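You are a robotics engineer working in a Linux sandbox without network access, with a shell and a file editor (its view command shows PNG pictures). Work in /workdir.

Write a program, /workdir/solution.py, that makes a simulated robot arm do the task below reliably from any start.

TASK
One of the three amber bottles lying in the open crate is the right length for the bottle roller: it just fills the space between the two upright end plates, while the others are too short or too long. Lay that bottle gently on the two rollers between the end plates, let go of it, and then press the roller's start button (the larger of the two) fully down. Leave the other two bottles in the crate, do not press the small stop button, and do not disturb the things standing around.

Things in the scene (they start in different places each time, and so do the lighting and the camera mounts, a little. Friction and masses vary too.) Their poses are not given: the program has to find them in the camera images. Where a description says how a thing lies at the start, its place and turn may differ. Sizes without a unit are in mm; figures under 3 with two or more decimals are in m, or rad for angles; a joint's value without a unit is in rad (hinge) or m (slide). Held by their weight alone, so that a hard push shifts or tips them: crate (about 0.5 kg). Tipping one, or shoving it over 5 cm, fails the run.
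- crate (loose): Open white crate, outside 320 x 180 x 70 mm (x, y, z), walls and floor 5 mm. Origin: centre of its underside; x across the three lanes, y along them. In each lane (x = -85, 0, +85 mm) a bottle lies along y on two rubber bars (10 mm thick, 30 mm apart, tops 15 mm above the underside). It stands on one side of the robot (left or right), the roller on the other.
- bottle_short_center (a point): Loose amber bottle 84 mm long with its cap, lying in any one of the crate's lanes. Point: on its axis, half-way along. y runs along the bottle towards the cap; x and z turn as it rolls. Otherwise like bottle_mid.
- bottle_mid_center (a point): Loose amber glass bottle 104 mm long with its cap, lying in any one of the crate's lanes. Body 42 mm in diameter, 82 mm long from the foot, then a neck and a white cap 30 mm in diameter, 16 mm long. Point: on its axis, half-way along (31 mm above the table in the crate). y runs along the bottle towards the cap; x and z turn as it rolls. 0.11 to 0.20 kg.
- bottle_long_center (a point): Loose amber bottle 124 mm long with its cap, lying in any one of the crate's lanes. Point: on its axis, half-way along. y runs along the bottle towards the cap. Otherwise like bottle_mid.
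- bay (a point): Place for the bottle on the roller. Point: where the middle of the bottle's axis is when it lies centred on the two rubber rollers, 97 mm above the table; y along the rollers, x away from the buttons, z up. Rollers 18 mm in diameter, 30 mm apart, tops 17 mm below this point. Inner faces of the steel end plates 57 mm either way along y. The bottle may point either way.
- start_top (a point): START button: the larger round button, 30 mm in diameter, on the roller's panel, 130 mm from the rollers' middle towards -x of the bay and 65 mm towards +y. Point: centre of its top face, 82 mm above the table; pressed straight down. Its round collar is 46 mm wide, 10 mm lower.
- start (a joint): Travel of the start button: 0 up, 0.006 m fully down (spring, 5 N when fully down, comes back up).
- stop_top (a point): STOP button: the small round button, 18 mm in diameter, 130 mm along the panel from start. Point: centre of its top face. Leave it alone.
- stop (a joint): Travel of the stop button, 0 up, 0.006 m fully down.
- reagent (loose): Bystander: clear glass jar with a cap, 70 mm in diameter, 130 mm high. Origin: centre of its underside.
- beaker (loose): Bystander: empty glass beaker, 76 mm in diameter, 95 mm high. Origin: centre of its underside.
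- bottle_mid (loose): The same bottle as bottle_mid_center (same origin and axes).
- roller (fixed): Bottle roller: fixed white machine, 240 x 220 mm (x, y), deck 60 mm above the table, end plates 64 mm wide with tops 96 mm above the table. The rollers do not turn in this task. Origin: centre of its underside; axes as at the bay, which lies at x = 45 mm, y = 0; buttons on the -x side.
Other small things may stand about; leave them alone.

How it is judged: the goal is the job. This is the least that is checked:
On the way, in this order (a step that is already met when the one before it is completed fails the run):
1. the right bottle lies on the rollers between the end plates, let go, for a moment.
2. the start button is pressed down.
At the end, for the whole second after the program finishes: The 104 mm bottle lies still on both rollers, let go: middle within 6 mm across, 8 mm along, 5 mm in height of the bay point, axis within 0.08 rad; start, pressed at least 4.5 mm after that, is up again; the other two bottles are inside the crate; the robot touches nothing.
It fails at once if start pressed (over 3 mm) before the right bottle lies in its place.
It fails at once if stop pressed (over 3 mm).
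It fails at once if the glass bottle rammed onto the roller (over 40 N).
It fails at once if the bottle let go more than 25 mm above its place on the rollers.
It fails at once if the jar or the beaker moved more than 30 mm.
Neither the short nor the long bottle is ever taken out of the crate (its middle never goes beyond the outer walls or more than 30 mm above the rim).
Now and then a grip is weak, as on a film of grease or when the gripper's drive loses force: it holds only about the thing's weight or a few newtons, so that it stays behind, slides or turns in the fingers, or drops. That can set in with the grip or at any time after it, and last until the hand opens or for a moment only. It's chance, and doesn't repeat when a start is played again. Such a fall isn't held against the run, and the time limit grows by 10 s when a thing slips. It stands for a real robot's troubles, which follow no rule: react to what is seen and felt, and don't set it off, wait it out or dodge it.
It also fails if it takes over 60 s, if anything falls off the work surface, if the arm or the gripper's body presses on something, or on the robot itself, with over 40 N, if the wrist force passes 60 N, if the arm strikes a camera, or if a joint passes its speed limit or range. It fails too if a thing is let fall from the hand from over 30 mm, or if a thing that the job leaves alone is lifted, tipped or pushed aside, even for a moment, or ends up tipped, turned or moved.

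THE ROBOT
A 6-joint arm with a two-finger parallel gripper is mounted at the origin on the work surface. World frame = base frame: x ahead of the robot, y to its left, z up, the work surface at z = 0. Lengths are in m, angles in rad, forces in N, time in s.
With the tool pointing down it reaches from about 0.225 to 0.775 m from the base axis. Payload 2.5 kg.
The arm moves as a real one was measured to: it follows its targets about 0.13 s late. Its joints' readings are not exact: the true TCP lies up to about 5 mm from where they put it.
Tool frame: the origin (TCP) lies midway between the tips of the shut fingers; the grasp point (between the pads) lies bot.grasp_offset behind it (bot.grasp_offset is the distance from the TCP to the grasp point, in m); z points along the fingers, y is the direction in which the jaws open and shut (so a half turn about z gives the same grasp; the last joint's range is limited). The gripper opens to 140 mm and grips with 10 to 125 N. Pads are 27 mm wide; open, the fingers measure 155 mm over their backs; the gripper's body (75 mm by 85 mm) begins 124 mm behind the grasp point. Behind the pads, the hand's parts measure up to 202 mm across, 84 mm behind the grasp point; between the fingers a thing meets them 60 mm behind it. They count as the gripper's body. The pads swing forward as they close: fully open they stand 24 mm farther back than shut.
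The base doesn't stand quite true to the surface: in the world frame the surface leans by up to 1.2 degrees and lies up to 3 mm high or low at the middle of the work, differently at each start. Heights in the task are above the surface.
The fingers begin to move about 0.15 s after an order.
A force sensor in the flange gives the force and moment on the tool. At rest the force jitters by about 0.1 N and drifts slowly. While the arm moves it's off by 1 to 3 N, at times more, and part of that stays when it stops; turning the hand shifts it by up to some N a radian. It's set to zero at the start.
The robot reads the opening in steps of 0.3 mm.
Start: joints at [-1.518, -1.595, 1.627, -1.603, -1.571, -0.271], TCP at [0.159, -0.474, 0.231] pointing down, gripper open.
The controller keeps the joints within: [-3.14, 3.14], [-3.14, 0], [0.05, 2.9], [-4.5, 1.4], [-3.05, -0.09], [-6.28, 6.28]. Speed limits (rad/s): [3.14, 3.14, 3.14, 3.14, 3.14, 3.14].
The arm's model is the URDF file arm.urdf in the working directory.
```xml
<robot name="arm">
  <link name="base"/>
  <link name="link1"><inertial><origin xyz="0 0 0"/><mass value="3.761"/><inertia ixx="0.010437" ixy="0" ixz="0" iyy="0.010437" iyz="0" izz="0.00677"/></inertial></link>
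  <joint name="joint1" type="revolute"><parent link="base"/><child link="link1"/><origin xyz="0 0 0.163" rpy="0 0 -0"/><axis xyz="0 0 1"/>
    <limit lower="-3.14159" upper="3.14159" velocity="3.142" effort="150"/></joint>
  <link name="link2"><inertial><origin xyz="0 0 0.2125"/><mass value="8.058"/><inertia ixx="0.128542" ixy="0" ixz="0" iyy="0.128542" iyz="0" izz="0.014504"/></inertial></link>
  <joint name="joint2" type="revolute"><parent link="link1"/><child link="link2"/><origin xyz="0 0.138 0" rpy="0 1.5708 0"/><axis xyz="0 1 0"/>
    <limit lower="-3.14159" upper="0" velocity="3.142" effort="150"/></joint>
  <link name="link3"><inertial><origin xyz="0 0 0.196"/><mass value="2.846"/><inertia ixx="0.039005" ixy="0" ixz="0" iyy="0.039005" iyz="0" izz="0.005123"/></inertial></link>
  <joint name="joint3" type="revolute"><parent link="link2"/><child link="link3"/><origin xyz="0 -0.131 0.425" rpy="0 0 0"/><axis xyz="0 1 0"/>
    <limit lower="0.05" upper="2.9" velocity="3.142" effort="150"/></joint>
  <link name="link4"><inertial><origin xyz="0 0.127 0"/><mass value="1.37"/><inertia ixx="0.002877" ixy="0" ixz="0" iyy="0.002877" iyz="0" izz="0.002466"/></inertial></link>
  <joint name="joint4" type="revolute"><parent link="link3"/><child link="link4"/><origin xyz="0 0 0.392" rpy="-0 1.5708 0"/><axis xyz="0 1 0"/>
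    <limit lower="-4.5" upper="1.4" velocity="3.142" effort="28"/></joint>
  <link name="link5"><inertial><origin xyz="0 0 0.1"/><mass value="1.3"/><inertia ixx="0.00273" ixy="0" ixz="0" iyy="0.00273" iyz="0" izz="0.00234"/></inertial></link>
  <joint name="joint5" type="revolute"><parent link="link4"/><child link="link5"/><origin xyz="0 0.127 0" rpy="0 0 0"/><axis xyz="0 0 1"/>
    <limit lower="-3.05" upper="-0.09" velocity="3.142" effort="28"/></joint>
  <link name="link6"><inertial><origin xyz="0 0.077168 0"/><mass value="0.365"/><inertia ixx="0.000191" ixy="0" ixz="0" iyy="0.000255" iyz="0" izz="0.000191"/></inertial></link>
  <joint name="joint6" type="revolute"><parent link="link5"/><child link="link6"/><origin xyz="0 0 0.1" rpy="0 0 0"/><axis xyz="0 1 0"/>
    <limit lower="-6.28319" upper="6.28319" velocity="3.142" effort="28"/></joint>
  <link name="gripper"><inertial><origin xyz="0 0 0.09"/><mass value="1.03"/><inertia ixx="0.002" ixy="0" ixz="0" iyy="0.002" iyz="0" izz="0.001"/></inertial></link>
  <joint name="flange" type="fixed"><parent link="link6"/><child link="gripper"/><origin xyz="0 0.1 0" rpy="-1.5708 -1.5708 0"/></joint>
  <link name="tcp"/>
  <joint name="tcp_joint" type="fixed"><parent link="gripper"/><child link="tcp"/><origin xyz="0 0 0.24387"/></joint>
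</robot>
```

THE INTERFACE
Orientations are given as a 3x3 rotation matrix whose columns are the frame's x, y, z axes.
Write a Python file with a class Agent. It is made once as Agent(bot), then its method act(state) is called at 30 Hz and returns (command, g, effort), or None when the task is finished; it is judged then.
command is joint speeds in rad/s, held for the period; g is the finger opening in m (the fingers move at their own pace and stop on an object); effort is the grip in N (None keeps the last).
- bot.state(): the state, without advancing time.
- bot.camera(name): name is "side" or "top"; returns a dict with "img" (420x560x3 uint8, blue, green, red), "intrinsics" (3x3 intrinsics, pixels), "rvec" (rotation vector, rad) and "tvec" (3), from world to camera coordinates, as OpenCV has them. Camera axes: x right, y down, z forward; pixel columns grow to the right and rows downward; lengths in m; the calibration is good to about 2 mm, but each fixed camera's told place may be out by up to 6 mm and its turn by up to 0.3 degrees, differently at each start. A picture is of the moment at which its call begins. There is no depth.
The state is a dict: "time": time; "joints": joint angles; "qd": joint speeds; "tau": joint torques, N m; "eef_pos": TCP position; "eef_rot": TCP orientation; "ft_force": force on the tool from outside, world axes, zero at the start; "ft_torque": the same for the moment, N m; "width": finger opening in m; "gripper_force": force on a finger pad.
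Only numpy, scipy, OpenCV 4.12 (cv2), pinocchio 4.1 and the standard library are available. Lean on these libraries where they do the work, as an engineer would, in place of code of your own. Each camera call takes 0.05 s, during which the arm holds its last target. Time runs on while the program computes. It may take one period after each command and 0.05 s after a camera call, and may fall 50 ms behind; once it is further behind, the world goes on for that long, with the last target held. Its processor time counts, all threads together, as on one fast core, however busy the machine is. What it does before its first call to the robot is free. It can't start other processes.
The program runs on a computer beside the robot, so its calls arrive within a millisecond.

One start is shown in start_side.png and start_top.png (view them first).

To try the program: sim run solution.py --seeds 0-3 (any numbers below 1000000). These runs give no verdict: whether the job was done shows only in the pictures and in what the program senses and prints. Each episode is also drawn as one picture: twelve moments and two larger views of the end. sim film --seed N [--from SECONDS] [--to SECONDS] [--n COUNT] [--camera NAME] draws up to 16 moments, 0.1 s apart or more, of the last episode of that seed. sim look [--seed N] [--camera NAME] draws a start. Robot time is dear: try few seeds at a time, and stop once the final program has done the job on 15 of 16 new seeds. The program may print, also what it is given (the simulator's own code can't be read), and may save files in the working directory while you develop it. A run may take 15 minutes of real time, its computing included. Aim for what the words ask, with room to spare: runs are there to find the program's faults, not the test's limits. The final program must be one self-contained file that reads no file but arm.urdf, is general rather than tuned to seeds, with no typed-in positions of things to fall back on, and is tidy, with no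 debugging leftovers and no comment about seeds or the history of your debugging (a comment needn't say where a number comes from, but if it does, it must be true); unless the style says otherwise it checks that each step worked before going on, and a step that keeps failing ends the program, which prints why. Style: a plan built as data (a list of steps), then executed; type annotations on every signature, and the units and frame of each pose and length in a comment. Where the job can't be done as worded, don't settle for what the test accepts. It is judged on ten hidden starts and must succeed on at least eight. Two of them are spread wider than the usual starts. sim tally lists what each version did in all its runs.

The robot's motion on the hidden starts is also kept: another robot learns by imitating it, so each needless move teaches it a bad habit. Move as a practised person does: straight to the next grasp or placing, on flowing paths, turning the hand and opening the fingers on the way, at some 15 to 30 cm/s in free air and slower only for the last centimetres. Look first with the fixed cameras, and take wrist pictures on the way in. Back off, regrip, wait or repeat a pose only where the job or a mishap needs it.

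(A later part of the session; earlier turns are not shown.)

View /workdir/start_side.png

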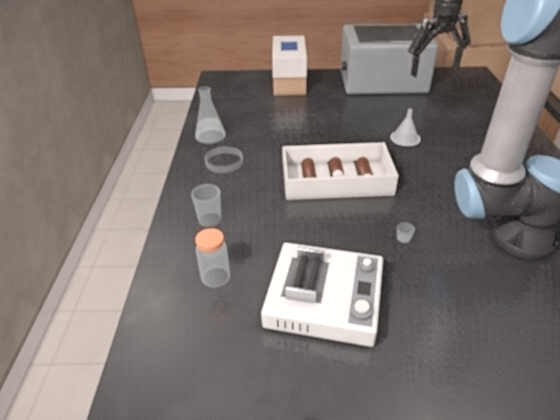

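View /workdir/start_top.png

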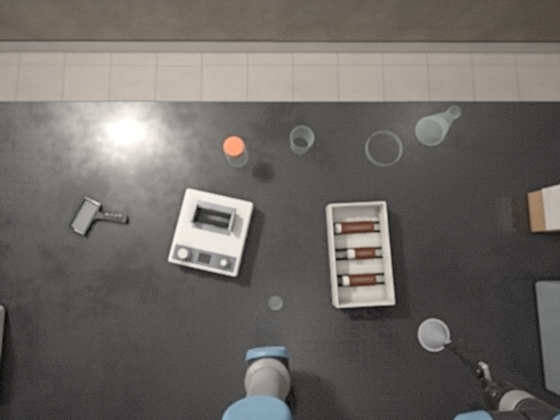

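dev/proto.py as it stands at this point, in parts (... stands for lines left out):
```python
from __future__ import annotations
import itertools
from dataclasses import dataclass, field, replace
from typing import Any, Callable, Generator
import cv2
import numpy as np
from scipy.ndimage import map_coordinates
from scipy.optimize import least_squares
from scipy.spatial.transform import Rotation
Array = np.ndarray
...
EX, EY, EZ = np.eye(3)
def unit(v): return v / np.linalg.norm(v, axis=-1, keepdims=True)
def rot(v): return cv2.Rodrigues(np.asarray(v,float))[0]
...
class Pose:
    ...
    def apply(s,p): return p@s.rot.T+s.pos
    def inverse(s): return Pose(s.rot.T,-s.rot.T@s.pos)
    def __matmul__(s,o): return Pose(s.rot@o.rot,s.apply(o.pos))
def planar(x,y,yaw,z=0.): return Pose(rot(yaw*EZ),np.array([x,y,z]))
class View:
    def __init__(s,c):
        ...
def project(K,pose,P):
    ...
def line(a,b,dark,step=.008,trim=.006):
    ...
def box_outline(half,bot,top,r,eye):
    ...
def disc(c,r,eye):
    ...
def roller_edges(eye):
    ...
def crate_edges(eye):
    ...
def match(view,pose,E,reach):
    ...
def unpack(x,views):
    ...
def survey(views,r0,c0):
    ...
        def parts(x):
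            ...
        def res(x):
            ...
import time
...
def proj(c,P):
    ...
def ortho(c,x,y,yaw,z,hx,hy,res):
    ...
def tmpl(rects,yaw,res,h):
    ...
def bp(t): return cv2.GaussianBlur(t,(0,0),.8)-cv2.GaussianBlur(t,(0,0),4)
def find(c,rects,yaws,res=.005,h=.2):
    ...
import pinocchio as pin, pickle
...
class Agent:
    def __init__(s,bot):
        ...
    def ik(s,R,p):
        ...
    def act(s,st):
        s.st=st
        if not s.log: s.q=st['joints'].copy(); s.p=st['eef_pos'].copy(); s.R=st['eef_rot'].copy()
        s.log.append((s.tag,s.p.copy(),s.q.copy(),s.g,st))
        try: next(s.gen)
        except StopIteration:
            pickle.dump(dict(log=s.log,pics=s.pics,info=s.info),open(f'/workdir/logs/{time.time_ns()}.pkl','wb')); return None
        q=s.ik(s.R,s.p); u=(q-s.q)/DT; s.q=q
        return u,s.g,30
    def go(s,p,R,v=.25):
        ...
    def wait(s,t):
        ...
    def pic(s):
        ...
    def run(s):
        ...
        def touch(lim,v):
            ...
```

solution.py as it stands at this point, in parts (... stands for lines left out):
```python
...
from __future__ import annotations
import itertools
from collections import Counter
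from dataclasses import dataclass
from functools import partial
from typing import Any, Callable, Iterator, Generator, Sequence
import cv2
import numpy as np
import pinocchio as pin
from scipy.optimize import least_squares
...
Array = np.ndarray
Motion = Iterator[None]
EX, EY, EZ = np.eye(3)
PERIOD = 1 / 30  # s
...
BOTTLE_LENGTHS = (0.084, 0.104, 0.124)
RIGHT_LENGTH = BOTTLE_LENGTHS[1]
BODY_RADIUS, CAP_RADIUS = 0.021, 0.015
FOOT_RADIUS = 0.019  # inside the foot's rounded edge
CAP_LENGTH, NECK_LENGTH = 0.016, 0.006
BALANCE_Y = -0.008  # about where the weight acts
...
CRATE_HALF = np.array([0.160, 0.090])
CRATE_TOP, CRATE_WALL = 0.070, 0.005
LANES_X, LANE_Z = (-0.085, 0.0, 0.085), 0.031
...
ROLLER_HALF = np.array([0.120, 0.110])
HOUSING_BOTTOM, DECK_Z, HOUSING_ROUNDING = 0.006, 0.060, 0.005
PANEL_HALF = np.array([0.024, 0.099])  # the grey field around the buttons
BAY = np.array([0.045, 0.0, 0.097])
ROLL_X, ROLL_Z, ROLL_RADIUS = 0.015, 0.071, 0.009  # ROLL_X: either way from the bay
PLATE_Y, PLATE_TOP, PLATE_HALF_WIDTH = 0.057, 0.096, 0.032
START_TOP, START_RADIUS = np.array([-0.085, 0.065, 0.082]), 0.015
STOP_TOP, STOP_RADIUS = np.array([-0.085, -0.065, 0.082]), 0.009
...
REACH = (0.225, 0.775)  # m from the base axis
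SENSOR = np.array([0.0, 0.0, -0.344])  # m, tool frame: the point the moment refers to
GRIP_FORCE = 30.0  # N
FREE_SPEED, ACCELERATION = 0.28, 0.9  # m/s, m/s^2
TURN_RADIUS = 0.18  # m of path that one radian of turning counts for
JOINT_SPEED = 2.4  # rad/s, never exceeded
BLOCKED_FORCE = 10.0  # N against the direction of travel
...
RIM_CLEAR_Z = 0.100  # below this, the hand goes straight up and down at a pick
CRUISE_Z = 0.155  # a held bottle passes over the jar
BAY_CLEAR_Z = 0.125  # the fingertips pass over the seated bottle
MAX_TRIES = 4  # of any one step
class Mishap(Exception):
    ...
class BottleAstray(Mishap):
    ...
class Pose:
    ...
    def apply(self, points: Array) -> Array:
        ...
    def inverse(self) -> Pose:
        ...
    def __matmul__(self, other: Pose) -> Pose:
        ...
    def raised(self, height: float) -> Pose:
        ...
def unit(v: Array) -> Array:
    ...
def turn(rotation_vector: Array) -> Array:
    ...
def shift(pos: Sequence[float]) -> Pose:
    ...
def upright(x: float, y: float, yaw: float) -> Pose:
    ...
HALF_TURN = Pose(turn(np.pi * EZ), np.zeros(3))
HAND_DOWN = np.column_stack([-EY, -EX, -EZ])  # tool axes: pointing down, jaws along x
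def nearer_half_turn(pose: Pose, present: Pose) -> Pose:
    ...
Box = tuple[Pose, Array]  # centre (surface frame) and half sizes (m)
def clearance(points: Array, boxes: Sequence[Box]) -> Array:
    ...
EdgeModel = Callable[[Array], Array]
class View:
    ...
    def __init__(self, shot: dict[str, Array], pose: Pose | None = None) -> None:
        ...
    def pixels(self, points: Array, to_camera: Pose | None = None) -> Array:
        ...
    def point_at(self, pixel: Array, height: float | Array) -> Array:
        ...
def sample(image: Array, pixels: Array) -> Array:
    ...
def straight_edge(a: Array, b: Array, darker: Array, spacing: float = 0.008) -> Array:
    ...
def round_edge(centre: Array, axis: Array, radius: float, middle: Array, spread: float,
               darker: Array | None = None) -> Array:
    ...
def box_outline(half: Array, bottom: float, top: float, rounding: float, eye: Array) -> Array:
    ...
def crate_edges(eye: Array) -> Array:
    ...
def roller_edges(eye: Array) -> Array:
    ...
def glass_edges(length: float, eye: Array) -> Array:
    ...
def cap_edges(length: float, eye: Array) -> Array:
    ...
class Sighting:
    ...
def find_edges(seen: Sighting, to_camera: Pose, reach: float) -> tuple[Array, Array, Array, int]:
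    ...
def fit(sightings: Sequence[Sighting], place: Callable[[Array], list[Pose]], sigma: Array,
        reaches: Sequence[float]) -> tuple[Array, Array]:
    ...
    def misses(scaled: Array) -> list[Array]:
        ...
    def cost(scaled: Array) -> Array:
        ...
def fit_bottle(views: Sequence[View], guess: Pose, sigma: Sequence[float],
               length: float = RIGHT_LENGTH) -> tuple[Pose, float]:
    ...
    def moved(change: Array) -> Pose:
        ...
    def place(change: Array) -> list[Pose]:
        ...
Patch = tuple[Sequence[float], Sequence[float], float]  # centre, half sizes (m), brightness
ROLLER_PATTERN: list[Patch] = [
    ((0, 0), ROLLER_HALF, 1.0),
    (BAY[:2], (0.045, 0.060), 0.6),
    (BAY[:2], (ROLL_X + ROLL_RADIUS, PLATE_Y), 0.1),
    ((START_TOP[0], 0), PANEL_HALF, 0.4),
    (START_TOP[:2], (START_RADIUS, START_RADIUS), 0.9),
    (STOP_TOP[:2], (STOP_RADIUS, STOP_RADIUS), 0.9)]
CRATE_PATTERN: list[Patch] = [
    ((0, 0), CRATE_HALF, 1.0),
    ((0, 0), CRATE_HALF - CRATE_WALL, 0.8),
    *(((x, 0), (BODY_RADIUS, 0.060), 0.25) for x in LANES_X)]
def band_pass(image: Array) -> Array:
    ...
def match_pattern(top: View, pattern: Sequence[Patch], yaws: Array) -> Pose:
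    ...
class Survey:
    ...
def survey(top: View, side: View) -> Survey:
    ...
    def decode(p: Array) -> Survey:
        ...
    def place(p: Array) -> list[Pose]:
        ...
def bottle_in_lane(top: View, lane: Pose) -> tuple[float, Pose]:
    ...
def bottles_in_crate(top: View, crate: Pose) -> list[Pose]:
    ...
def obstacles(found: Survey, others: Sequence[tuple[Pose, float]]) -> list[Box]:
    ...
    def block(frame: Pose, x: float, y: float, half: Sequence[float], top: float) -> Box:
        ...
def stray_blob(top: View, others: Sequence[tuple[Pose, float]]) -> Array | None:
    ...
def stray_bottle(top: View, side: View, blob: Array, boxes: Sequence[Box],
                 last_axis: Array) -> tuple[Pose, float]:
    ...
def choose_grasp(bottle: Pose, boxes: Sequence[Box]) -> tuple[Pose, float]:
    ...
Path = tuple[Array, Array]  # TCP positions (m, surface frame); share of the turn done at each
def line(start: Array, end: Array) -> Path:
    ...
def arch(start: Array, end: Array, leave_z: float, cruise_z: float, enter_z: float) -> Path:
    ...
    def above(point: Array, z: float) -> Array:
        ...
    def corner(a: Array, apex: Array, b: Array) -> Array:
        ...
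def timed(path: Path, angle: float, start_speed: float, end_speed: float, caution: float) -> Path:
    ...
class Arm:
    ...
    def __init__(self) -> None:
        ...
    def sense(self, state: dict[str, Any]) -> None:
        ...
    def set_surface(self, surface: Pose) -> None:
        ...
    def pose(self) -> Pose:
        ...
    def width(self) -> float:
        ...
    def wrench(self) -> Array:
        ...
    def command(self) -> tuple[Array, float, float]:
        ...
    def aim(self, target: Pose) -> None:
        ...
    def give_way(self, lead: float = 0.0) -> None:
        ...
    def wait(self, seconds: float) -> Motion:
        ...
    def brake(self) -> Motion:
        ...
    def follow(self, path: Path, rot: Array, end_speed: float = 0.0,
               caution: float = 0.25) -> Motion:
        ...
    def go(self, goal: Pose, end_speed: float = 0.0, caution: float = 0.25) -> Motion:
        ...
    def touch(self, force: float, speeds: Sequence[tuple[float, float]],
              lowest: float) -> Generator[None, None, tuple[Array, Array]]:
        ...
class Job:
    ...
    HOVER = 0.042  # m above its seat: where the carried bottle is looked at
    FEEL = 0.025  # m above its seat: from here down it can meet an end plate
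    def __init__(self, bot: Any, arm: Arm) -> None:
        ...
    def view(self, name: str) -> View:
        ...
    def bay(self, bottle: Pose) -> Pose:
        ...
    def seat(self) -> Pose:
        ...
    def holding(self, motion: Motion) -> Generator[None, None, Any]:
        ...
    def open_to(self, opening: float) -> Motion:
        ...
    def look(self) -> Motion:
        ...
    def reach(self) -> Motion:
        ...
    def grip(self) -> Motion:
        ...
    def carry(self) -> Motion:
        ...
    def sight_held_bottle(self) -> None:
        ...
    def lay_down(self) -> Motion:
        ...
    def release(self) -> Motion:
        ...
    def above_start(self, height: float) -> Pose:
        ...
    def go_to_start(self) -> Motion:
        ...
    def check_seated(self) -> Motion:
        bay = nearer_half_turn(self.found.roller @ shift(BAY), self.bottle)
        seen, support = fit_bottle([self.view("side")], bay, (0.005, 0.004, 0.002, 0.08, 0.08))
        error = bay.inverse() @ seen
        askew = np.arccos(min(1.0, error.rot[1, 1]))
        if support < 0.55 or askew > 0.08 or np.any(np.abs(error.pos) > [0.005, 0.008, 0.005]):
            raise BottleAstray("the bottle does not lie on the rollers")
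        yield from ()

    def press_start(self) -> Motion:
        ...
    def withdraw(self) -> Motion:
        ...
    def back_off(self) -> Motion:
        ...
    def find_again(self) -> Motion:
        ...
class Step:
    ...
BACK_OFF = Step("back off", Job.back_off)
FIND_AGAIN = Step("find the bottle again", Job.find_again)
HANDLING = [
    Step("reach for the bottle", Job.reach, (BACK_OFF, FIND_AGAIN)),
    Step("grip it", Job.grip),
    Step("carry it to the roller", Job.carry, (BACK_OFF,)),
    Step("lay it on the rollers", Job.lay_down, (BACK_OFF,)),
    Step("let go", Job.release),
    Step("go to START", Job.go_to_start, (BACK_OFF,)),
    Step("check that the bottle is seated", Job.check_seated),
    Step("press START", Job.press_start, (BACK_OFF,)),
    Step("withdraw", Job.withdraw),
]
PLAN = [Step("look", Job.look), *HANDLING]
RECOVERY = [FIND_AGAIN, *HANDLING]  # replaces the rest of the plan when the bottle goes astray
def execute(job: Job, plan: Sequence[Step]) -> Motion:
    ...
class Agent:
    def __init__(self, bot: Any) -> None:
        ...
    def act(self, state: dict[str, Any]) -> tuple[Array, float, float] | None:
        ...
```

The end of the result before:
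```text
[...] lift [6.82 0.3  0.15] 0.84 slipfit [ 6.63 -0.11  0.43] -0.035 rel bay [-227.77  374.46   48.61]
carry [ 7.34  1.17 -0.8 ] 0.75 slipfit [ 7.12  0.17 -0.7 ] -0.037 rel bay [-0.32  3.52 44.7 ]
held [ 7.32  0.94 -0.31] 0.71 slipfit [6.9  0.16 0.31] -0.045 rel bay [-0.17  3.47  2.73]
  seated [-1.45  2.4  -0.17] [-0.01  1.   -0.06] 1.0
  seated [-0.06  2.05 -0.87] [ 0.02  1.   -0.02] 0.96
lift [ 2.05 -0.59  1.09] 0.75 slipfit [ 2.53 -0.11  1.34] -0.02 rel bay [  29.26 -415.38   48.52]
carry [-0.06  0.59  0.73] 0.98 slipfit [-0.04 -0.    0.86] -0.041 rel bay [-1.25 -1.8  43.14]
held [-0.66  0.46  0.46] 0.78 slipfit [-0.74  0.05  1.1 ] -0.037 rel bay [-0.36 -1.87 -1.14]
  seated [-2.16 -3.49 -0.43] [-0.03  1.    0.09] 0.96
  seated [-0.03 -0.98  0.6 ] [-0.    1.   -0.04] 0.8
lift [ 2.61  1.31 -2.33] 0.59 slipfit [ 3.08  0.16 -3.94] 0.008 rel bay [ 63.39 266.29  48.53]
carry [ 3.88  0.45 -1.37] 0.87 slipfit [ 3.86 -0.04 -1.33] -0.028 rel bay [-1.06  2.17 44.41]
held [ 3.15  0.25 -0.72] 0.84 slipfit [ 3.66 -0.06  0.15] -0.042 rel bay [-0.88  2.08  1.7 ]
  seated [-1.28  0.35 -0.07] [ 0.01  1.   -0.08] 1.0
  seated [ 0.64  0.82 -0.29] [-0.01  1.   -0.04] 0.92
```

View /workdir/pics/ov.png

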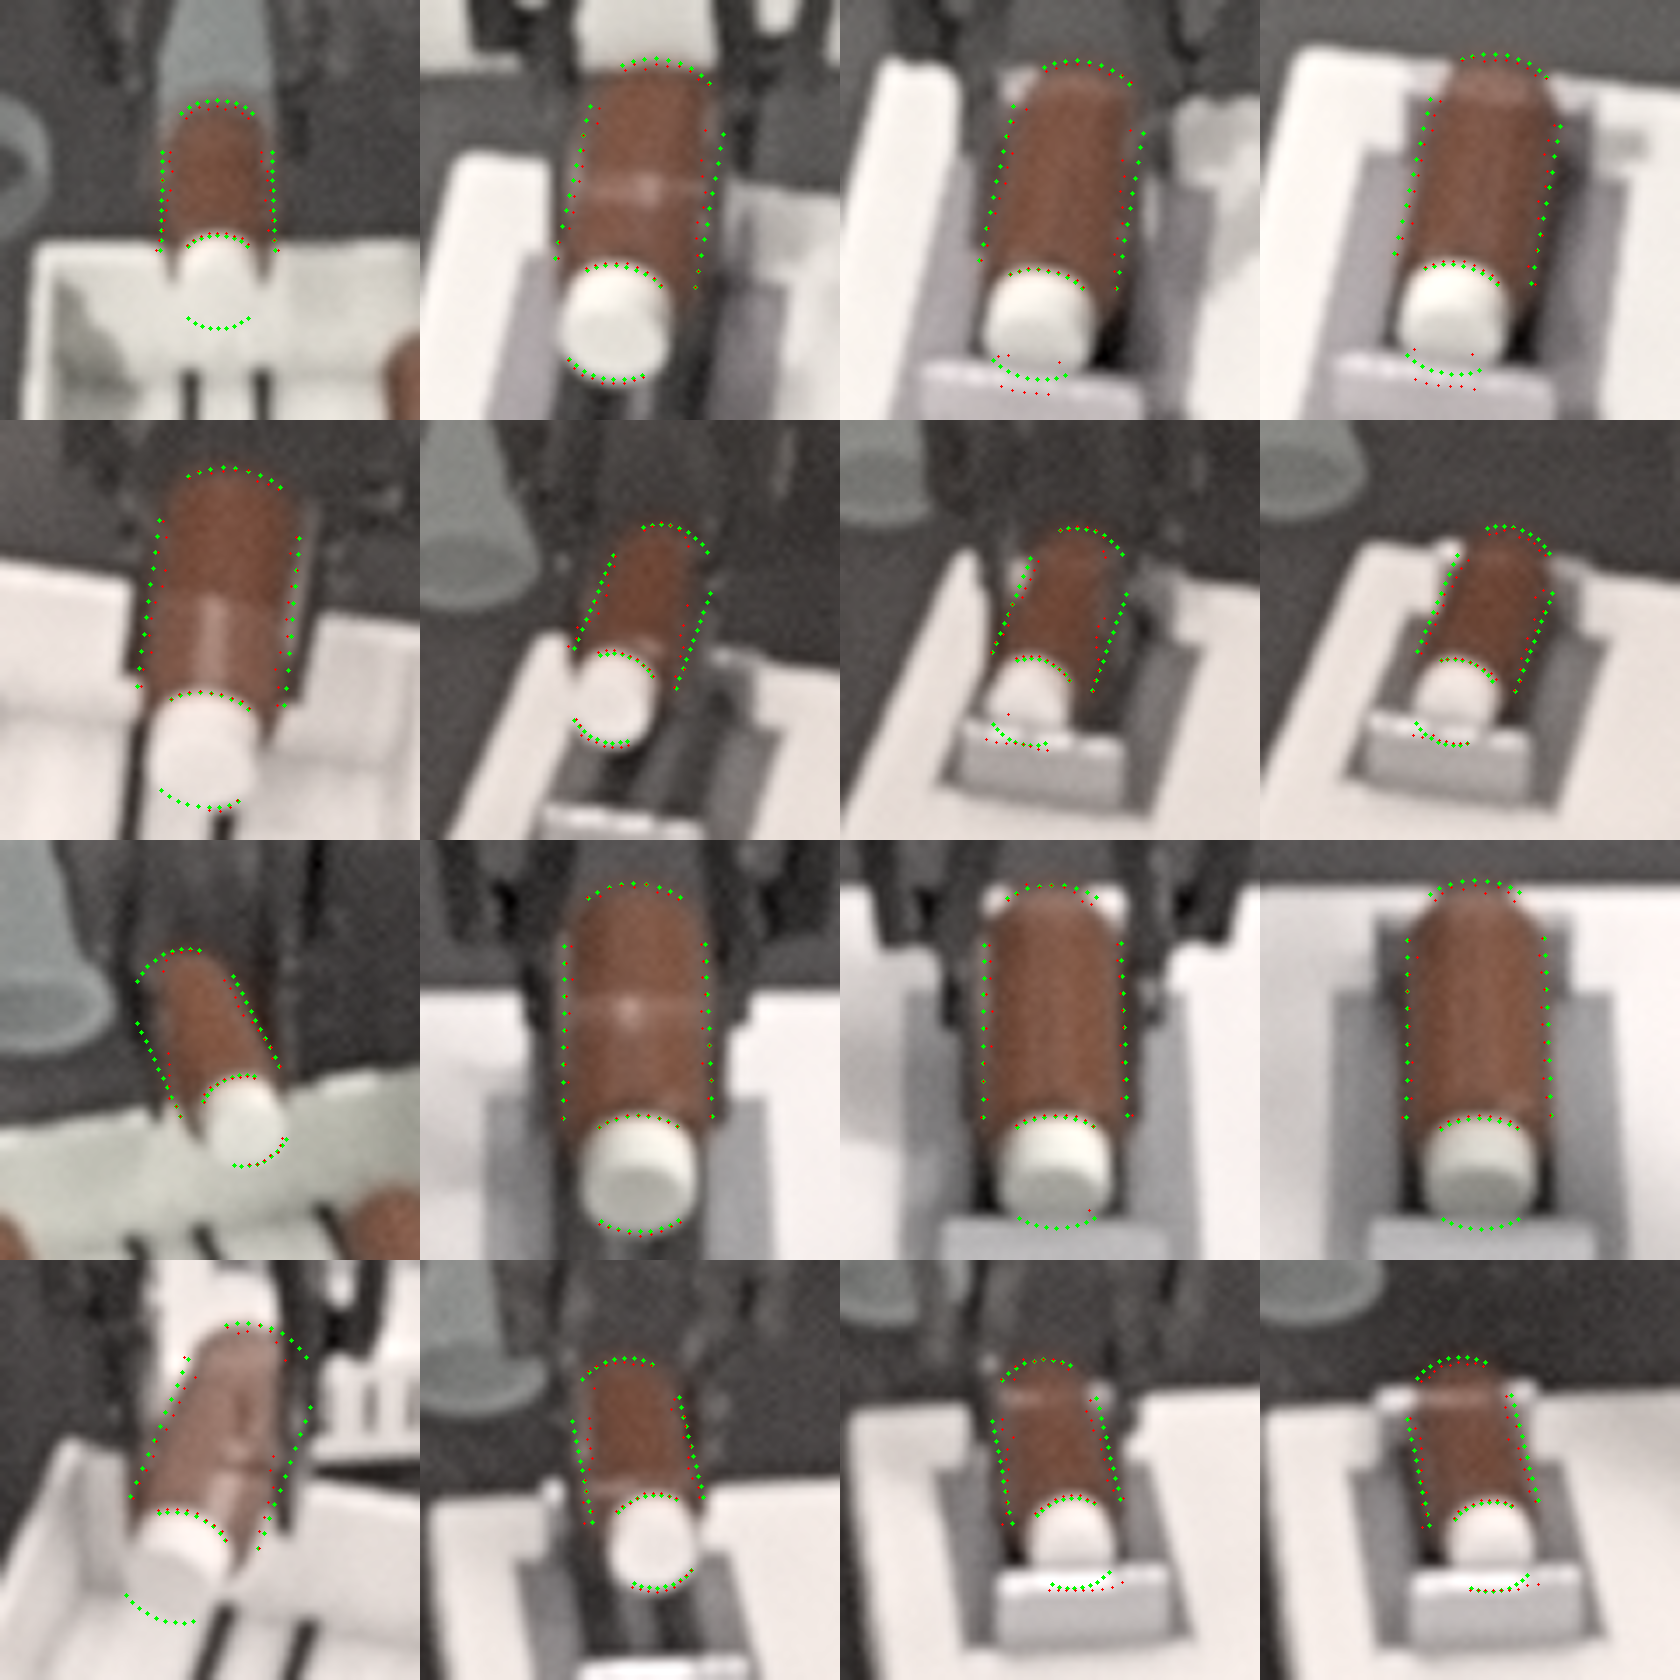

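```bash
cd /workdir; sed -i 's/askew > 0.08/askew > 0.10/' solution.py; cat > dev/wrap.py <<'E'

import pickle, time, os
np.set_printoptions(linewidth=200,suppress=True,precision=2)
LOG=[];PICS=[];CUR=['']
_fb=fit_bottle
def _wrap(name):
    f=getattr(Job,name)
    def g(job):
        CUR[0]=name; return f(job)
    return g
def _rew(s): return Step(s.name,_wrap(s.action.__name__),tuple(_rew(r) for r in s.repair))
PLAN=[_rew(s) for s in PLAN]; RECOVERY=[_rew(s) for s in RECOVERY]
_v=Job.view
def view(s,n):
    shot=s.bot.camera(n); PICS.append((CUR[0],n,s.arm.state['time'],shot,s.arm.pose.rot,s.arm.pose.pos)); return View(shot,s.found.cameras[n])
Job.view=view
def fit_bottle(views,guess,sigma,length=RIGHT_LENGTH):
    p,s=_fb(views,guess,sigma,length)
    if CUR[0]!='look' and len(views)==1 and sigma[3]!=0.15:
        e=guess.inverse()@p; print('  ',CUR[0],e.pos*1e3,e.rot[:,1],round(s,2))
    return p,s
_sb=stray_bottle
def stray_bottle(*a):
    p,s=_sb(*a); print('   stray',p.pos*1e3,p.rot[:,1],round(s,2)); return p,s
_sh=Job.sight_held_bottle
def sh(s):
    h=s.held; _sh(s); e=h.inverse()@s.held
    if abs(e.rot[2,1])>.03 or abs(e.pos[2])>.004: print('   in hand',e.pos*1e3,e.rot[:,1])
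Job.sight_held_bottle=sh
_t=Arm.touch
def touch(s,f,sp,lo):
    h,w=yield from _t(s,f,sp,lo)
    print('   touch',CUR[0],round((h[-1]-lo-(.01 if CUR[0]=='lay_down' else .018))*1e3,1),w[-1,0]); return h,w
Arm.touch=touch
_A=Agent
class Agent(_A):
    def act(s,st):
        r=_A.act(s,st)
        LOG.append((CUR[0],s.arm.target.pos,s.arm.pose.pos,s.arm.opening,st))
        if r is not None: r=inject(s,st,r)
        if r is None:
            j=s.job; bay=nearer_half_turn(j.found.roller@shift(BAY),j.bottle)
            p,sup=_fb([j.view('top'),j.view('side')],bay,(.005,.005,.002,.02,.05)); e=bay.inverse()@p
            print('   final',e.pos*1e3,e.rot[:,1],round(sup,2))
            pickle.dump(dict(log=LOG,pics=PICS),open(f'/workdir/logs/{time.time_ns()}.pkl','wb'))
        return r
def inject(s,st,r): return r
E
cat solution.py dev/wrap.py > dev/run.py; sim run dev/run.py --seeds 4-9; sim tally | tail -2
```

```text
seed 4: ran (13.82 s, 0.33 s of it while the program computed)
  peaks (forces smoothed over 0.04 s; joint_speed as a share of its limit): {'wrist_N': 20.72, 'joint_speed': 0.29}
  printed:
       lay_down [ 0.6   0.64 -1.49] [-0.    1.   -0.01] 0.92
       touch lay_down 0.5 [-0.71  0.32  4.95]
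       check_seated [-0.1   1.28 -0.27] [-0.    1.   -0.03] 0.74
       touch press_start -0.2 [-5.14  2.84 15.73]
    Done: the bottle lies on the rollers and START has been pressed.
       final [-0.86 -0.09 -0.99] [-0.    1.   -0.02] 0.87
seed 5: ran (13.68 s, 0.32 s of it while the program computed)
  peaks (forces smoothed over 0.04 s; joint_speed as a share of its limit): {'wrist_N': 12.78, 'joint_speed': 0.32}
  printed:
       lay_down [-0.61  0.48 -1.01] [-0.  1. -0.] 0.83
       touch lay_down -0.9 [-1.33 -0.6   8.07]
       check_seated [-0.71  0.22 -0.16] [ 0.01  1.   -0.01] 0.76
       touch press_start -5.1 [-3.14 -0.98  9.49]
    Done: the bottle lies on the rollers and START has been pressed.
       final [-0.42 -2.01 -1.87] [ 0.02  1.   -0.01] 0.9
seed 6: ran (14.3 s, 0.33 s of it while the program computed)
  peaks (forces smoothed over 0.04 s; joint_speed as a share of its limit): {'wrist_N': 14.51, 'joint_speed': 0.33}
  printed:
       lay_down [ 1.87  1.14 -2.58] [ 0.    1.   -0.01] 0.9
       touch lay_down -1.1 [-1.98  1.44  6.62]
       check_seated [-0.9   1.09 -0.31] [ 0.03  1.   -0.05] 0.78
       touch press_start -2.4 [-3.64  1.7  10.25]
    Done: the bottle lies on the rollers and START has been pressed.
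       final [-0.78  0.65 -0.96] [ 0.02  1.   -0.03] 0.88
seed 7: ran (14.22 s, 0.33 s of it while the program computed)
  peaks (forces smoothed over 0.04 s; joint_speed as a share of its limit): {'wrist_N': 14.64, 'joint_speed': 0.26}
  printed:
       lay_down [ 1.36  0.33 -0.86] [-0.  1. -0.] 0.81
       touch lay_down -1.6 [-0.15 -0.1   4.07]
       check_seated [ 0.54  1.85 -0.5 ] [-0.01  1.    0.02] 0.8
       touch press_start -3.5 [-3.37 -1.65 11.18]
    Done: the bottle lies on the rollers and START has been pressed.
       final [-0.46 -0.91 -3.24] [0. 1. 0.] 0.83
seed 8: ran (14.59 s, 0.33 s of it while the program computed)
  peaks (forces smoothed over 0.04 s; joint_speed as a share of its limit): {'wrist_N': 14.77, 'joint_speed': 0.28}
  printed:
       lay_down [ 0.92  0.84 -1.58] [ 0.    1.   -0.01] 0.75
       touch lay_down -0.2 [-1.54  1.46  6.08]
       check_seated [-1.01  0.67  0.01] [-0.01  1.   -0.03] 0.92
       touch press_start -5.9 [-2.89  1.71 10.8 ]
    Done: the bottle lies on the rollers and START has been pressed.
       final [-1.38 -0.22 -0.89] [-0.    1.   -0.02] 0.94
seed 9: ran (13.28 s, 0.35 s of it while the program computed)
  peaks (forces smoothed over 0.04 s; joint_speed as a share of its limit): {'wrist_N': 15.17, 'joint_speed': 0.26}
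  printed:
       lay_down [ 5.13  0.06 -1.66] [-0.  1. -0.] 0.77
       touch lay_down -0.8 [-1.85  0.38  5.67]
       check_seated [-0.33  2.06 -0.07] [-0.02  1.   -0.02] 0.84
       touch press_start -3.1 [-4.   -1.07 12.05]
    Done: the bottle lies on the rollers and START has been pressed.
       final [-0.94 -0.38 -2.13] [ 0.    1.   -0.01] 0.9
seed 4 drawn, picture: /workdir/pics/film_34_4.png
seed 5 drawn, picture: /workdir/pics/film_34_5.png
seed 6 drawn, picture: /workdir/pics/film_34_6.png
seed 7 drawn, picture: /workdir/pics/film_34_7.png
seed 8 drawn, picture: /workdir/pics/film_34_8.png
seed 9 drawn, picture: /workdir/pics/film_34_9.png
6 run
version 4, dev/run.py: 6 runs, on seeds 4-9; peak wrist force 21 N, highest fall 0 mm, largest shift of a thing to be left alone 0 mm
The program as it stands hasn't run.
```

```bash
cd /workdir/dev; cat > tr.py <<'E'
import pickle,glob,sys,numpy as np
np.set_printoptions(linewidth=200,suppress=True,precision=1)
l=pickle.load(open(sorted(glob.glob('../logs/*.pkl'))[int(sys.argv[1])],'rb'))['log']
a,b,k=[float(x) for x in sys.argv[2:5]]
for i,(tag,t,p,g,st) in enumerate(l):
    if i and a<=st['time']<=b and i%k==0: print(f"{tag[:9]:9} {st['time']:.2f}",p*1e3,round(np.linalg.norm(p-l[i-1][2])/(st['time']-l[i-1][4]['time'])*1e3),st['ft_force'],round(g*1e3),round(st['width']*1e3,1),round(st['gripper_force'],1))
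E
python3 tr.py -1 0 20 3; for i in -6 -5 -4 -3 -2 -1; do python3 tr.py $i 0 20 1 | grep grip | tail -9; echo; done
```

View /workdir/pics/film_34_9.png

```text
reach     0.53 [ 156.2 -474.4  223.5] 3 [-0.  -0.1  0.1] 76 140.1 0.0
reach     0.62 [ 157.3 -472.4  223.2] 39 [-0.6 -0.6  0.1] 76 137.5 0.0
reach     0.72 [ 161.5 -464.9  222.4] 115 [-0.7 -0.7 -0.4] 76 113.5 0.0
reach     0.82 [ 170. -450.  221.] 202 [ 0.1 -1.  -0.7] 76 88.6 0.0
reach     0.93 [ 182.1 -428.7  218.9] 260 [-0.1  0.1 -0.7] 76 76.1 0.0
reach     1.02 [ 195.5 -405.1  216.7] 276 [ 1.  -0.8 -0.3] 76 76.1 0.0
reach     1.12 [ 209.1 -380.9  214.3] 280 [-0.4  0.2  0. ] 76 76.1 0.0
reach     1.23 [ 222.8 -356.6  211.9] 281 [ 0.1 -0.1 -0.1] 76 76.1 0.0
reach     1.32 [ 236.5 -332.2  209.4] 281 [ 0.7 -0.2  0.5] 76 76.1 0.0
reach     1.43 [ 250.2 -307.9  207. ] 281 [-1.  -0.6 -0.1] 76 76.1 0.0
reach     1.52 [ 263.8 -283.6  204.5] 280 [-0.1  0.3  0.3] 76 76.1 0.0
reach     1.62 [ 277.5 -259.2  202.1] 280 [-0.3  0.4 -0.6] 76 76.1 0.0
reach     1.73 [ 291.1 -234.9  199.6] 280 [-0.7 -0.1 -0.1] 76 76.1 0.0
reach     1.82 [ 304.8 -210.6  197.2] 280 [-1.1  0.4  0.2] 76 76.1 0.0
reach     1.93 [ 318.4 -186.3  194.8] 280 [-0.2  0.4 -0.5] 76 76.1 0.0
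reach     2.02 [ 332.  -162.   192.3] 280 [-0.6  0.2 -0.3] 76 76.1 0.0
reach     2.12 [ 345.7 -137.7  189.9] 280 [-0.4  0.4 -0.2] 76 76.1 0.0
reach     2.23 [ 359.3 -113.4  187.5] 280 [-0.2  0.3 -0. ] 76 76.1 0.0
reach     2.33 [372.9 -89.1 185.1] 280 [-0.   0.   0.5] 76 76.1 0.0
reach     2.42 [386.5 -64.8 182.7] 280 [-0.3  0.4 -0.4] 76 76.1 0.0
reach     2.52 [400.1 -40.5 180.3] 280 [-0.6  0.2 -0.3] 76 76.1 0.0
reach     2.62 [413.7 -16.2 177.9] 280 [-0.5 -0.2 -0.9] 76 76.1 0.0
reach     2.73 [427.4   8.1 175.5] 280 [-1.4  0.8 -0.1] 76 76.1 0.0
reach     2.83 [441.   32.5 172.9] 281 [-0.3  0.3  0.1] 76 76.1 0.0
reach     2.92 [454.6  56.8 169.7] 281 [-0.7  0.5 -0.5] 76 76.1 0.0
reach     3.02 [468.2  80.9 165. ] 281 [-1.8  0.1  0.6] 76 76.1 0.0
reach     3.12 [481.5 104.6 158.2] 281 [-1.2 -0.2  0.6] 76 76.1 0.0
reach     3.23 [494.1 127.1 147.9] 276 [-0.3  0.7  0.5] 76 76.1 0.0
reach     3.33 [504.2 145.4 133.7] 238 [0.2 1.5 0.9] 76 76.1 0.0
reach     3.42 [510.1 156.3 116.7] 202 [-0.4  1.7  1.4] 76 76.1 0.0
reach     3.52 [512.4 160.4  96.4] 220 [-0.6  1.7  0.1] 76 76.1 0.0
reach     3.62 [512.7 161.4  74.8] 206 [-0.9  1.3  0. ] 76 76.1 0.0
reach     3.73 [512.7 161.5  57.4] 158 [-0.7  0.6  0.7] 76 76.1 0.0
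reach     3.83 [512.6 161.6  44.5] 115 [ 0.   0.7 -0.4] 76 76.1 0.0
reach     3.92 [512.6 161.6  35.2] 84 [-0.1  0.9 -0.3] 76 76.1 0.0
reach     4.03 [512.6 161.6  28.5] 60 [-0.9  1.   0.4] 76 76.1 0.0
reach     4.12 [512.7 161.6  23.7] 42 [-0.6  0.7  0.3] 76 76.1 0.0
reach     4.22 [512.7 161.6  20.2] 31 [-0.7  1.   0.6] 76 76.1 0.0
reach     4.33 [512.7 161.6  18.1] 17 [-0.4  0.7  0.4] 76 76.1 0.0
grip      4.42 [512.7 161.6  16.8] 12 [-0.8  0.8  0.3] 67 76.1 0.0
grip      4.53 [512.7 161.6  16.2] 3 [-0.4  0.7  0.2] 58 74.3 0.0
grip      4.62 [512.7 161.6  16.1] 1 [-0.5  0.7  0.5] 49 65.3 0.0
grip      4.72 [512.7 161.6  16. ] 0 [-0.9  0.9  0.4] 40 56.2 0.0
grip      4.83 [512.7 161.6  16. ] 0 [-0.5  0.9  0.6] 31 47.2 0.0
grip      4.92 [513.  161.6  16.3] 5 [-2.3  0.8  5.8] 0 40.4 29.7
carry     5.03 [512.9 161.6  16.3] 0 [-0.9  0.7  4.5] 0 40.4 29.7
carry     5.12 [512.8 161.6  16.6] 7 [-0.5  0.9 -1. ] 0 40.4 29.6
carry     5.22 [512.3 161.6  20.2] 59 [-0.2  1.  -2.4] 0 40.4 29.6
carry     5.33 [512.3 161.6  31.6] 143 [-1.   0.8 -3.2] 0 40.4 29.6
carry     5.42 [512.5 161.6  51.6] 228 [-0.6  0.4 -2.7] 0 40.4 29.6
carry     5.53 [513.  161.6  77. ] 257 [-0.5  0.1 -1.7] 0 40.4 29.6
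carry     5.62 [513.4 160.7  99.7] 209 [-0.5  1.9 -0.7] 0 40.4 29.6
carry     5.72 [514.7 154.7 117.3] 185 [-1.1  2.4 -1.6] 0 40.4 29.6
carry     5.83 [518.2 140.2 131.6] 225 [-0.5  3.2 -0.8] 0 40.4 29.6
carry     5.92 [523.8 117.9 142.2] 264 [-0.5  1.8 -0.9] 0 40.4 29.6
carry     6.03 [530.1  92.2 148.8] 276 [-0.6  0.5 -1.4] 0 40.4 29.6
carry     6.12 [536.5  65.4 152.4] 279 [-1.   1.  -0.8] 0 40.4 29.6
carry     6.22 [543.1  38.4 154.1] 279 [-1.1  1.6 -0.7] 0 40.4 29.6
carry     6.33 [549.7  11.4 154.8] 279 [-0.6  2.9 -1.4] 0 40.4 29.6
carry     6.42 [556.2 -15.7 154.9] 279 [-1.1  1.7 -1.2] 0 40.4 29.6
carry     6.53 [562.8 -42.8 154.9] 279 [-1.2  1.4 -1.8] 0 40.4 29.6
carry     6.62 [569.4 -69.9 155. ] 279 [-0.5  3.  -0.8] 0 40.4 29.6
carry     6.72 [576.  -97.  154.7] 280 [-0.7  2.1 -0.7] 0 40.4 29.6
carry     6.83 [ 582.6 -124.2  153.9] 280 [-1.4  2.2 -1. ] 0 40.4 29.6
carry     6.92 [ 589.2 -151.3  152.1] 281 [-1.3  2.4 -0.1] 0 40.4 29.6
carry     7.03 [ 595.6 -177.5  148.7] 261 [-0.8  1.9 -1. ] 0 40.4 29.6
carry     7.12 [ 600.4 -198.4  143.9] 199 [-1.3  1.1 -1.2] 0 40.4 29.6
carry     7.22 [ 603.7 -212.6  138.1] 137 [-1.5  1.3 -1.3] 0 40.4 29.6
lay_down  7.33 [ 605.6 -220.5  131.8] 88 [-0.7  1.  -1.4] 0 40.4 29.6
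lay_down  7.47 [ 606.4 -224.2  124.4] 40 [-1.4  1.9  0.4] 0 40.4 29.6
lay_down  7.58 [ 606.3 -224.7  119.3] 54 [-1.3  2.1 -0.9] 0 40.4 29.6
lay_down  7.67 [ 606.  -225.   114.4] 46 [-1.5  2.1 -0.9] 0 40.4 29.6
lay_down  7.78 [ 605.8 -225.2  110.7] 34 [-1.4  2.1 -1.1] 0 40.4 29.6
lay_down  7.88 [ 605.7 -225.3  107.8] 27 [-1.3  1.8 -0.6] 0 40.4 29.6
lay_down  7.97 [ 605.7 -225.3  105.2] 25 [-1.4  1.6 -0.5] 0 40.4 29.6
lay_down  8.07 [ 605.6 -225.3  102.7] 25 [-1.1  1.7 -1.1] 0 40.4 29.6
lay_down  8.18 [ 605.6 -225.3  100.2] 25 [-1.6  1.4 -0.9] 0 40.4 29.6
lay_down  8.28 [ 605.7 -225.3   97.7] 25 [-1.3  1.9 -1. ] 0 40.4 29.6
lay_down  8.38 [ 605.6 -225.3   95.2] 25 [-1.3  1.6 -0.9] 0 40.4 29.6
lay_down  8.47 [ 605.6 -225.3   92.9] 23 [-1.1  1.9 -1.1] 0 40.4 29.6
lay_down  8.57 [ 605.6 -225.3   90.9] 18 [-1.6  1.4 -0.9] 0 40.4 29.6
lay_down  8.68 [ 605.6 -225.3   89.2] 15 [-1.2  1.7 -0.8] 0 40.4 29.6
lay_down  8.78 [ 605.6 -225.3   87.9] 12 [-1.6  1.8 -1. ] 0 40.4 29.6
lay_down  8.88 [ 605.6 -225.3   86.8] 10 [-1.1  2.1 -0.9] 0 40.4 29.6
lay_down  8.97 [ 605.6 -225.3   85.9] 9 [-1.   1.8 -0.7] 0 40.4 29.6
lay_down  9.07 [ 605.6 -225.3   85. ] 9 [-1.2  1.3 -0.7] 0 40.4 29.6
lay_down  9.18 [ 605.6 -225.3   84.1] 9 [-1.2  1.3 -1. ] 0 40.4 29.6
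release   9.28 [ 605.7 -225.3   83.5] 3 [-4.4  4.1  8.2] 66 40.4 30.4
release   9.38 [ 605.7 -225.3   83.6] 1 [-3.6  3.1  5.3] 66 40.4 30.1
go_to_sta 9.47 [ 605.7 -225.3   83.4] 2 [-1.5  2.1  0. ] 66 58.5 0.0
go_to_sta 9.57 [ 605.6 -225.2   84.3] 19 [-1.4  2.1 -0.4] 66 66.0 0.0
go_to_sta 9.68 [ 605.5 -225.1   90.3] 86 [-1.7  1.3 -1.2] 66 66.0 0.0
go_to_sta 9.78 [ 605.6 -225.2  104.3] 164 [-1.2  1.7 -0.3] 66 66.0 0.0
go_to_sta 9.88 [ 605.5 -225.2  120.8] 155 [-0.5  1.5  0.5] 0 66.0 0.0
go_to_sta 9.97 [ 601.5 -222.6  133.1] 132 [-0.4  0.5 -0.1] 0 66.0 0.0
go_to_sta 10.07 [ 589.9 -214.9  141.9] 190 [-0.6  0.7  0.2] 0 47.9 0.0
go_to_sta 10.18 [ 570.9 -202.3  147.4] 254 [-1.1  1.3  0.7] 0 22.8 0.0
go_to_sta 10.28 [ 548.5 -187.4  149.6] 274 [-0.5  2.5  1.3] 0 0.8 0.0
go_to_sta 10.38 [ 525.7 -172.2  147.8] 273 [-0.9  2.2  0.8] 0 0.0 0.0
go_to_sta 10.47 [ 505.9 -159.1  140.8] 233 [-1.9  2.6  0.4] 0 0.0 0.0
go_to_sta 10.57 [ 492.7 -150.3  129.5] 177 [-2.3  1.9  0.4] 0 0.0 0.0
go_to_sta 10.68 [ 485.9 -145.8  118.2] 124 [-1.8  2.2  0.5] 0 0.0 0.0
go_to_sta 10.78 [ 483.  -143.9  109.1] 85 [-1.   2.  -0.3] 0 0.0 0.0
press_sta 10.93 [ 481.7 -143.1  100.4] 50 [-1.7  1.8 -0.4] 0 0.0 0.0
press_sta 11.03 [ 481.7 -143.1   97.5] 30 [-1.2  2.1  0.5] 0 0.0 0.0
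press_sta 11.12 [ 481.7 -143.1   94.3] 33 [-1.1  1.9  0.2] 0 0.0 0.0
press_sta 11.22 [ 481.6 -143.1   91.1] 30 [-1.3  2.1  0.4] 0 0.0 0.0
press_sta 11.32 [ 481.6 -143.1   88.4] 26 [-1.2  1.9  0.2] 0 0.0 0.0
press_sta 11.43 [ 481.6 -143.1   86.1] 21 [-1.3  1.9  0.2] 0 0.0 0.0
press_sta 11.53 [ 481.6 -143.1   84.2] 17 [-0.9  1.8  0.2] 0 0.0 0.0
press_sta 11.62 [ 481.6 -143.1   82.7] 14 [-1.1  1.8  0.3] 0 0.0 0.0
press_sta 11.72 [ 481.7 -143.1   81.5] 11 [-1.7  1.9  2.1] 0 -0.0 0.9
press_sta 11.82 [ 481.7 -143.1   80.5] 9 [-1.9  1.8  2.7] 0 -0.0 1.2
press_sta 11.93 [ 481.7 -143.1   79.7] 8 [-2.2  2.1  3.5] 0 -0.0 1.4
press_sta 12.03 [ 481.7 -143.1   78.9] 8 [-2.4  2.1  3.7] 0 -0.0 1.6
press_sta 12.12 [ 481.7 -143.1   78.1] 8 [-2.8  2.1  4.2] 0 -0.0 1.9
press_sta 12.22 [ 481.7 -143.1   77.4] 8 [-2.2  2.7  4.5] 0 -0.0 2.1
press_sta 12.32 [ 481.7 -143.1   76.6] 8 [-2.6  2.8  5.1] 0 -0.0 2.3
press_sta 12.43 [ 481.8 -143.1   76. ] 3 [-6.   4.4 15.4] 0 0.0 7.4
press_sta 12.53 [ 481.9 -143.1   76.2] 1 [-5.   3.6 10.6] 0 0.0 5.0
withdraw  12.62 [ 481.8 -143.1   76.2] 0 [-4.5  3.7  8.9] 0 0.0 4.1
withdraw  12.72 [ 481.7 -143.    77.1] 19 [-2.2  2.3  3.9] 0 -0.0 2.1
withdraw  12.82 [ 481.6 -143.    83.3] 87 [-1.2  1.5 -1. ] 0 -0.0 0.0
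withdraw  12.93 [ 481.6 -143.    97.5] 169 [-0.8  1.8 -1.5] 0 -0.0 0.0
withdraw  13.03 [ 481.9 -143.2  114.8] 162 [-0.5  0.8 -0.2] 0 -0.0 0.0
withdraw  13.12 [ 482.  -143.3  126.3] 88 [-0.8  1.7  0.2] 0 -0.0 0.0
grip      3.35 [ 420.8 -274.8   16. ] 0 [ 1.3 -0.2  0.3] 40 56.2 0.0
grip      3.38 [ 420.8 -274.8   16. ] 0 [ 1.4 -0.2  0.4] 37 53.2 0.0
grip      3.42 [ 420.8 -274.8   16. ] 0 [ 1.1 -0.1  0.4] 34 50.2 0.0
grip      3.45 [ 420.8 -274.8   16. ] 0 [ 1.4 -0.5  0.4] 31 47.2 0.0
grip      3.48 [ 420.8 -274.8   16. ] 0 [ 1.2 -0.2  0.5] 28 44.2 0.0
grip      3.52 [ 420.9 -274.8   16. ] 2 [7.7 1.1 5.1] 25 41.4 7.8
grip      3.55 [ 421.  -274.9   16.2] 6 [0.3 1.1 5.5] 0 40.4 30.0
grip      3.58 [ 421.  -274.9   16.2] 1 [0.7 1.  4.1] 0 40.4 29.9
grip      3.62 [ 421.  -274.9   16.2] 0 [0.9 1.  4.3] 0 40.4 29.9

grip      4.12 [ 665.  -260.1   16. ] 0 [-0.1 -1.2  0.3] 40 56.2 0.0
grip      4.16 [ 665.  -260.1   16. ] 0 [-0.1 -1.1  0.3] 37 53.2 0.0
grip      4.19 [ 665.  -260.1   16. ] 0 [ 0.1 -0.9  0.3] 34 50.2 0.0
grip      4.22 [ 665.  -260.1   16. ] 0 [ 0.1 -1.2  0.1] 31 47.2 0.0
grip      4.26 [ 664.9 -260.1   16. ] 3 [-9.5  0.6  4.8] 28 44.4 3.8
grip      4.29 [ 664.8 -260.1   16. ] 3 [-4.3 -0.3  5.4] 25 41.4 8.5
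grip      4.33 [ 665.  -260.2   16.2] 8 [-2.1 -0.4  2.9] 0 40.4 30.4
grip      4.36 [ 665.  -260.2   16.2] 1 [-1.8 -0.6  3.3] 0 40.4 30.4
grip      4.39 [ 665.  -260.2   16.2] 0 [-2.  -0.6  3.2] 0 40.4 30.4

grip      4.92 [662.9 111.4  16. ] 0 [-0.3  1.7  0.5] 40 56.2 0.0
grip      4.96 [662.9 111.4  16. ] 0 [-0.3  2.2  0.6] 37 53.2 0.0
grip      4.99 [662.9 111.4  16. ] 0 [-0.3  2.   0.6] 34 50.2 0.0
grip      5.03 [663.  111.3  16. ] 3 [8.  0.9 2.6] 31 47.4 3.2
grip      5.06 [663.3 111.2  16.2] 12 [6.6 0.9 2.6] 28 44.4 2.7
grip      5.09 [663.4 111.2  16.3] 4 [4.4 1.3 8.2] 25 41.4 8.4
grip      5.12 [663.4 111.2  16.5] 5 [-0.2  1.7  4.4] 0 40.7 30.1
grip      5.16 [663.4 111.2  16.5] 1 [0.7 1.5 4.2] 0 40.7 30.1
grip      5.19 [663.4 111.2  16.5] 0 [0.7 1.6 4.2] 0 40.7 30.1

grip      4.73 [450.  183.8  16. ] 0 [ 0.9 -1.   0.1] 40 56.2 0.0
grip      4.77 [450.  183.8  16. ] 0 [ 1.4 -1.3  0.2] 37 53.2 0.0
grip      4.80 [450.  183.8  16. ] 0 [ 1.3 -1.3  0.4] 34 50.2 0.0
grip      4.83 [450.  183.8  16. ] 0 [ 1.1 -1.1  0.1] 31 47.2 0.0
grip      4.87 [450.  183.8  16. ] 0 [ 1.  -1.   0.5] 28 44.2 0.0
grip      4.90 [450.  183.8  16. ] 2 [-7.6 -1.   7.3] 25 41.4 8.4
grip      4.93 [450.  183.8  16.1] 5 [-2.1 -1.7  7.1] 0 40.4 29.7
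grip      4.97 [450.  183.8  16.2] 1 [-1.3 -1.3  5.5] 0 40.4 29.7
grip      5.00 [450.  183.8  16.2] 0 [-1.3 -1.4  5.3] 0 40.4 29.7

grip      3.48 [ 411.  -212.3   15.9] 0 [-0.4 -0.6 -0. ] 40 56.2 0.0
grip      3.52 [ 411.  -212.3   15.9] 2 [-9.1 -1.6  5.3] 37 53.5 3.8
grip      3.55 [ 410.8 -212.5   15.9] 8 [-7.8 -1.8  4.9] 34 50.5 2.9
grip      3.58 [ 410.8 -212.5   16. ] 1 [-8.  -1.2  6. ] 31 47.4 3.3
grip      3.62 [ 410.8 -212.5   16. ] 0 [-8.  -1.4  5.7] 28 44.4 3.2
grip      3.65 [ 410.8 -212.5   16. ] 0 [-7.7 -1.2  6.6] 25 41.4 8.0
grip      3.68 [ 411.  -212.6   16.1] 7 [-3.6  0.3  6.9] 0 40.4 29.8
grip      3.72 [ 411.  -212.6   16.2] 1 [-3.1  0.   5.8] 0 40.4 29.8
grip      3.75 [ 411.  -212.6   16.2] 0 [-3.1 -0.1  5.9] 0 40.4 29.8

grip      4.72 [512.7 161.6  16. ] 0 [-0.9  0.9  0.4] 40 56.2 0.0
grip      4.76 [512.7 161.6  16. ] 0 [-0.6  0.7  0.4] 37 53.2 0.0
grip      4.79 [512.7 161.6  16. ] 0 [-0.6  0.6  0.6] 34 50.2 0.0
grip      4.83 [512.7 161.6  16. ] 0 [-0.5  0.9  0.6] 31 47.2 0.0
grip      4.86 [512.7 161.6  16. ] 0 [-0.8  0.8  0.7] 28 44.2 0.0
grip      4.89 [512.9 161.6  16.1] 8 [4.6 2.1 5.8] 25 41.4 7.2
grip      4.92 [513.  161.6  16.3] 5 [-2.3  0.8  5.8] 0 40.4 29.7
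grip      4.96 [512.9 161.6  16.3] 1 [-1.1  1.1  4.8] 0 40.4 29.7
grip      4.99 [512.9 161.6  16.3] 0 [-1.3  0.7  4.9] 0 40.4 29.7
```

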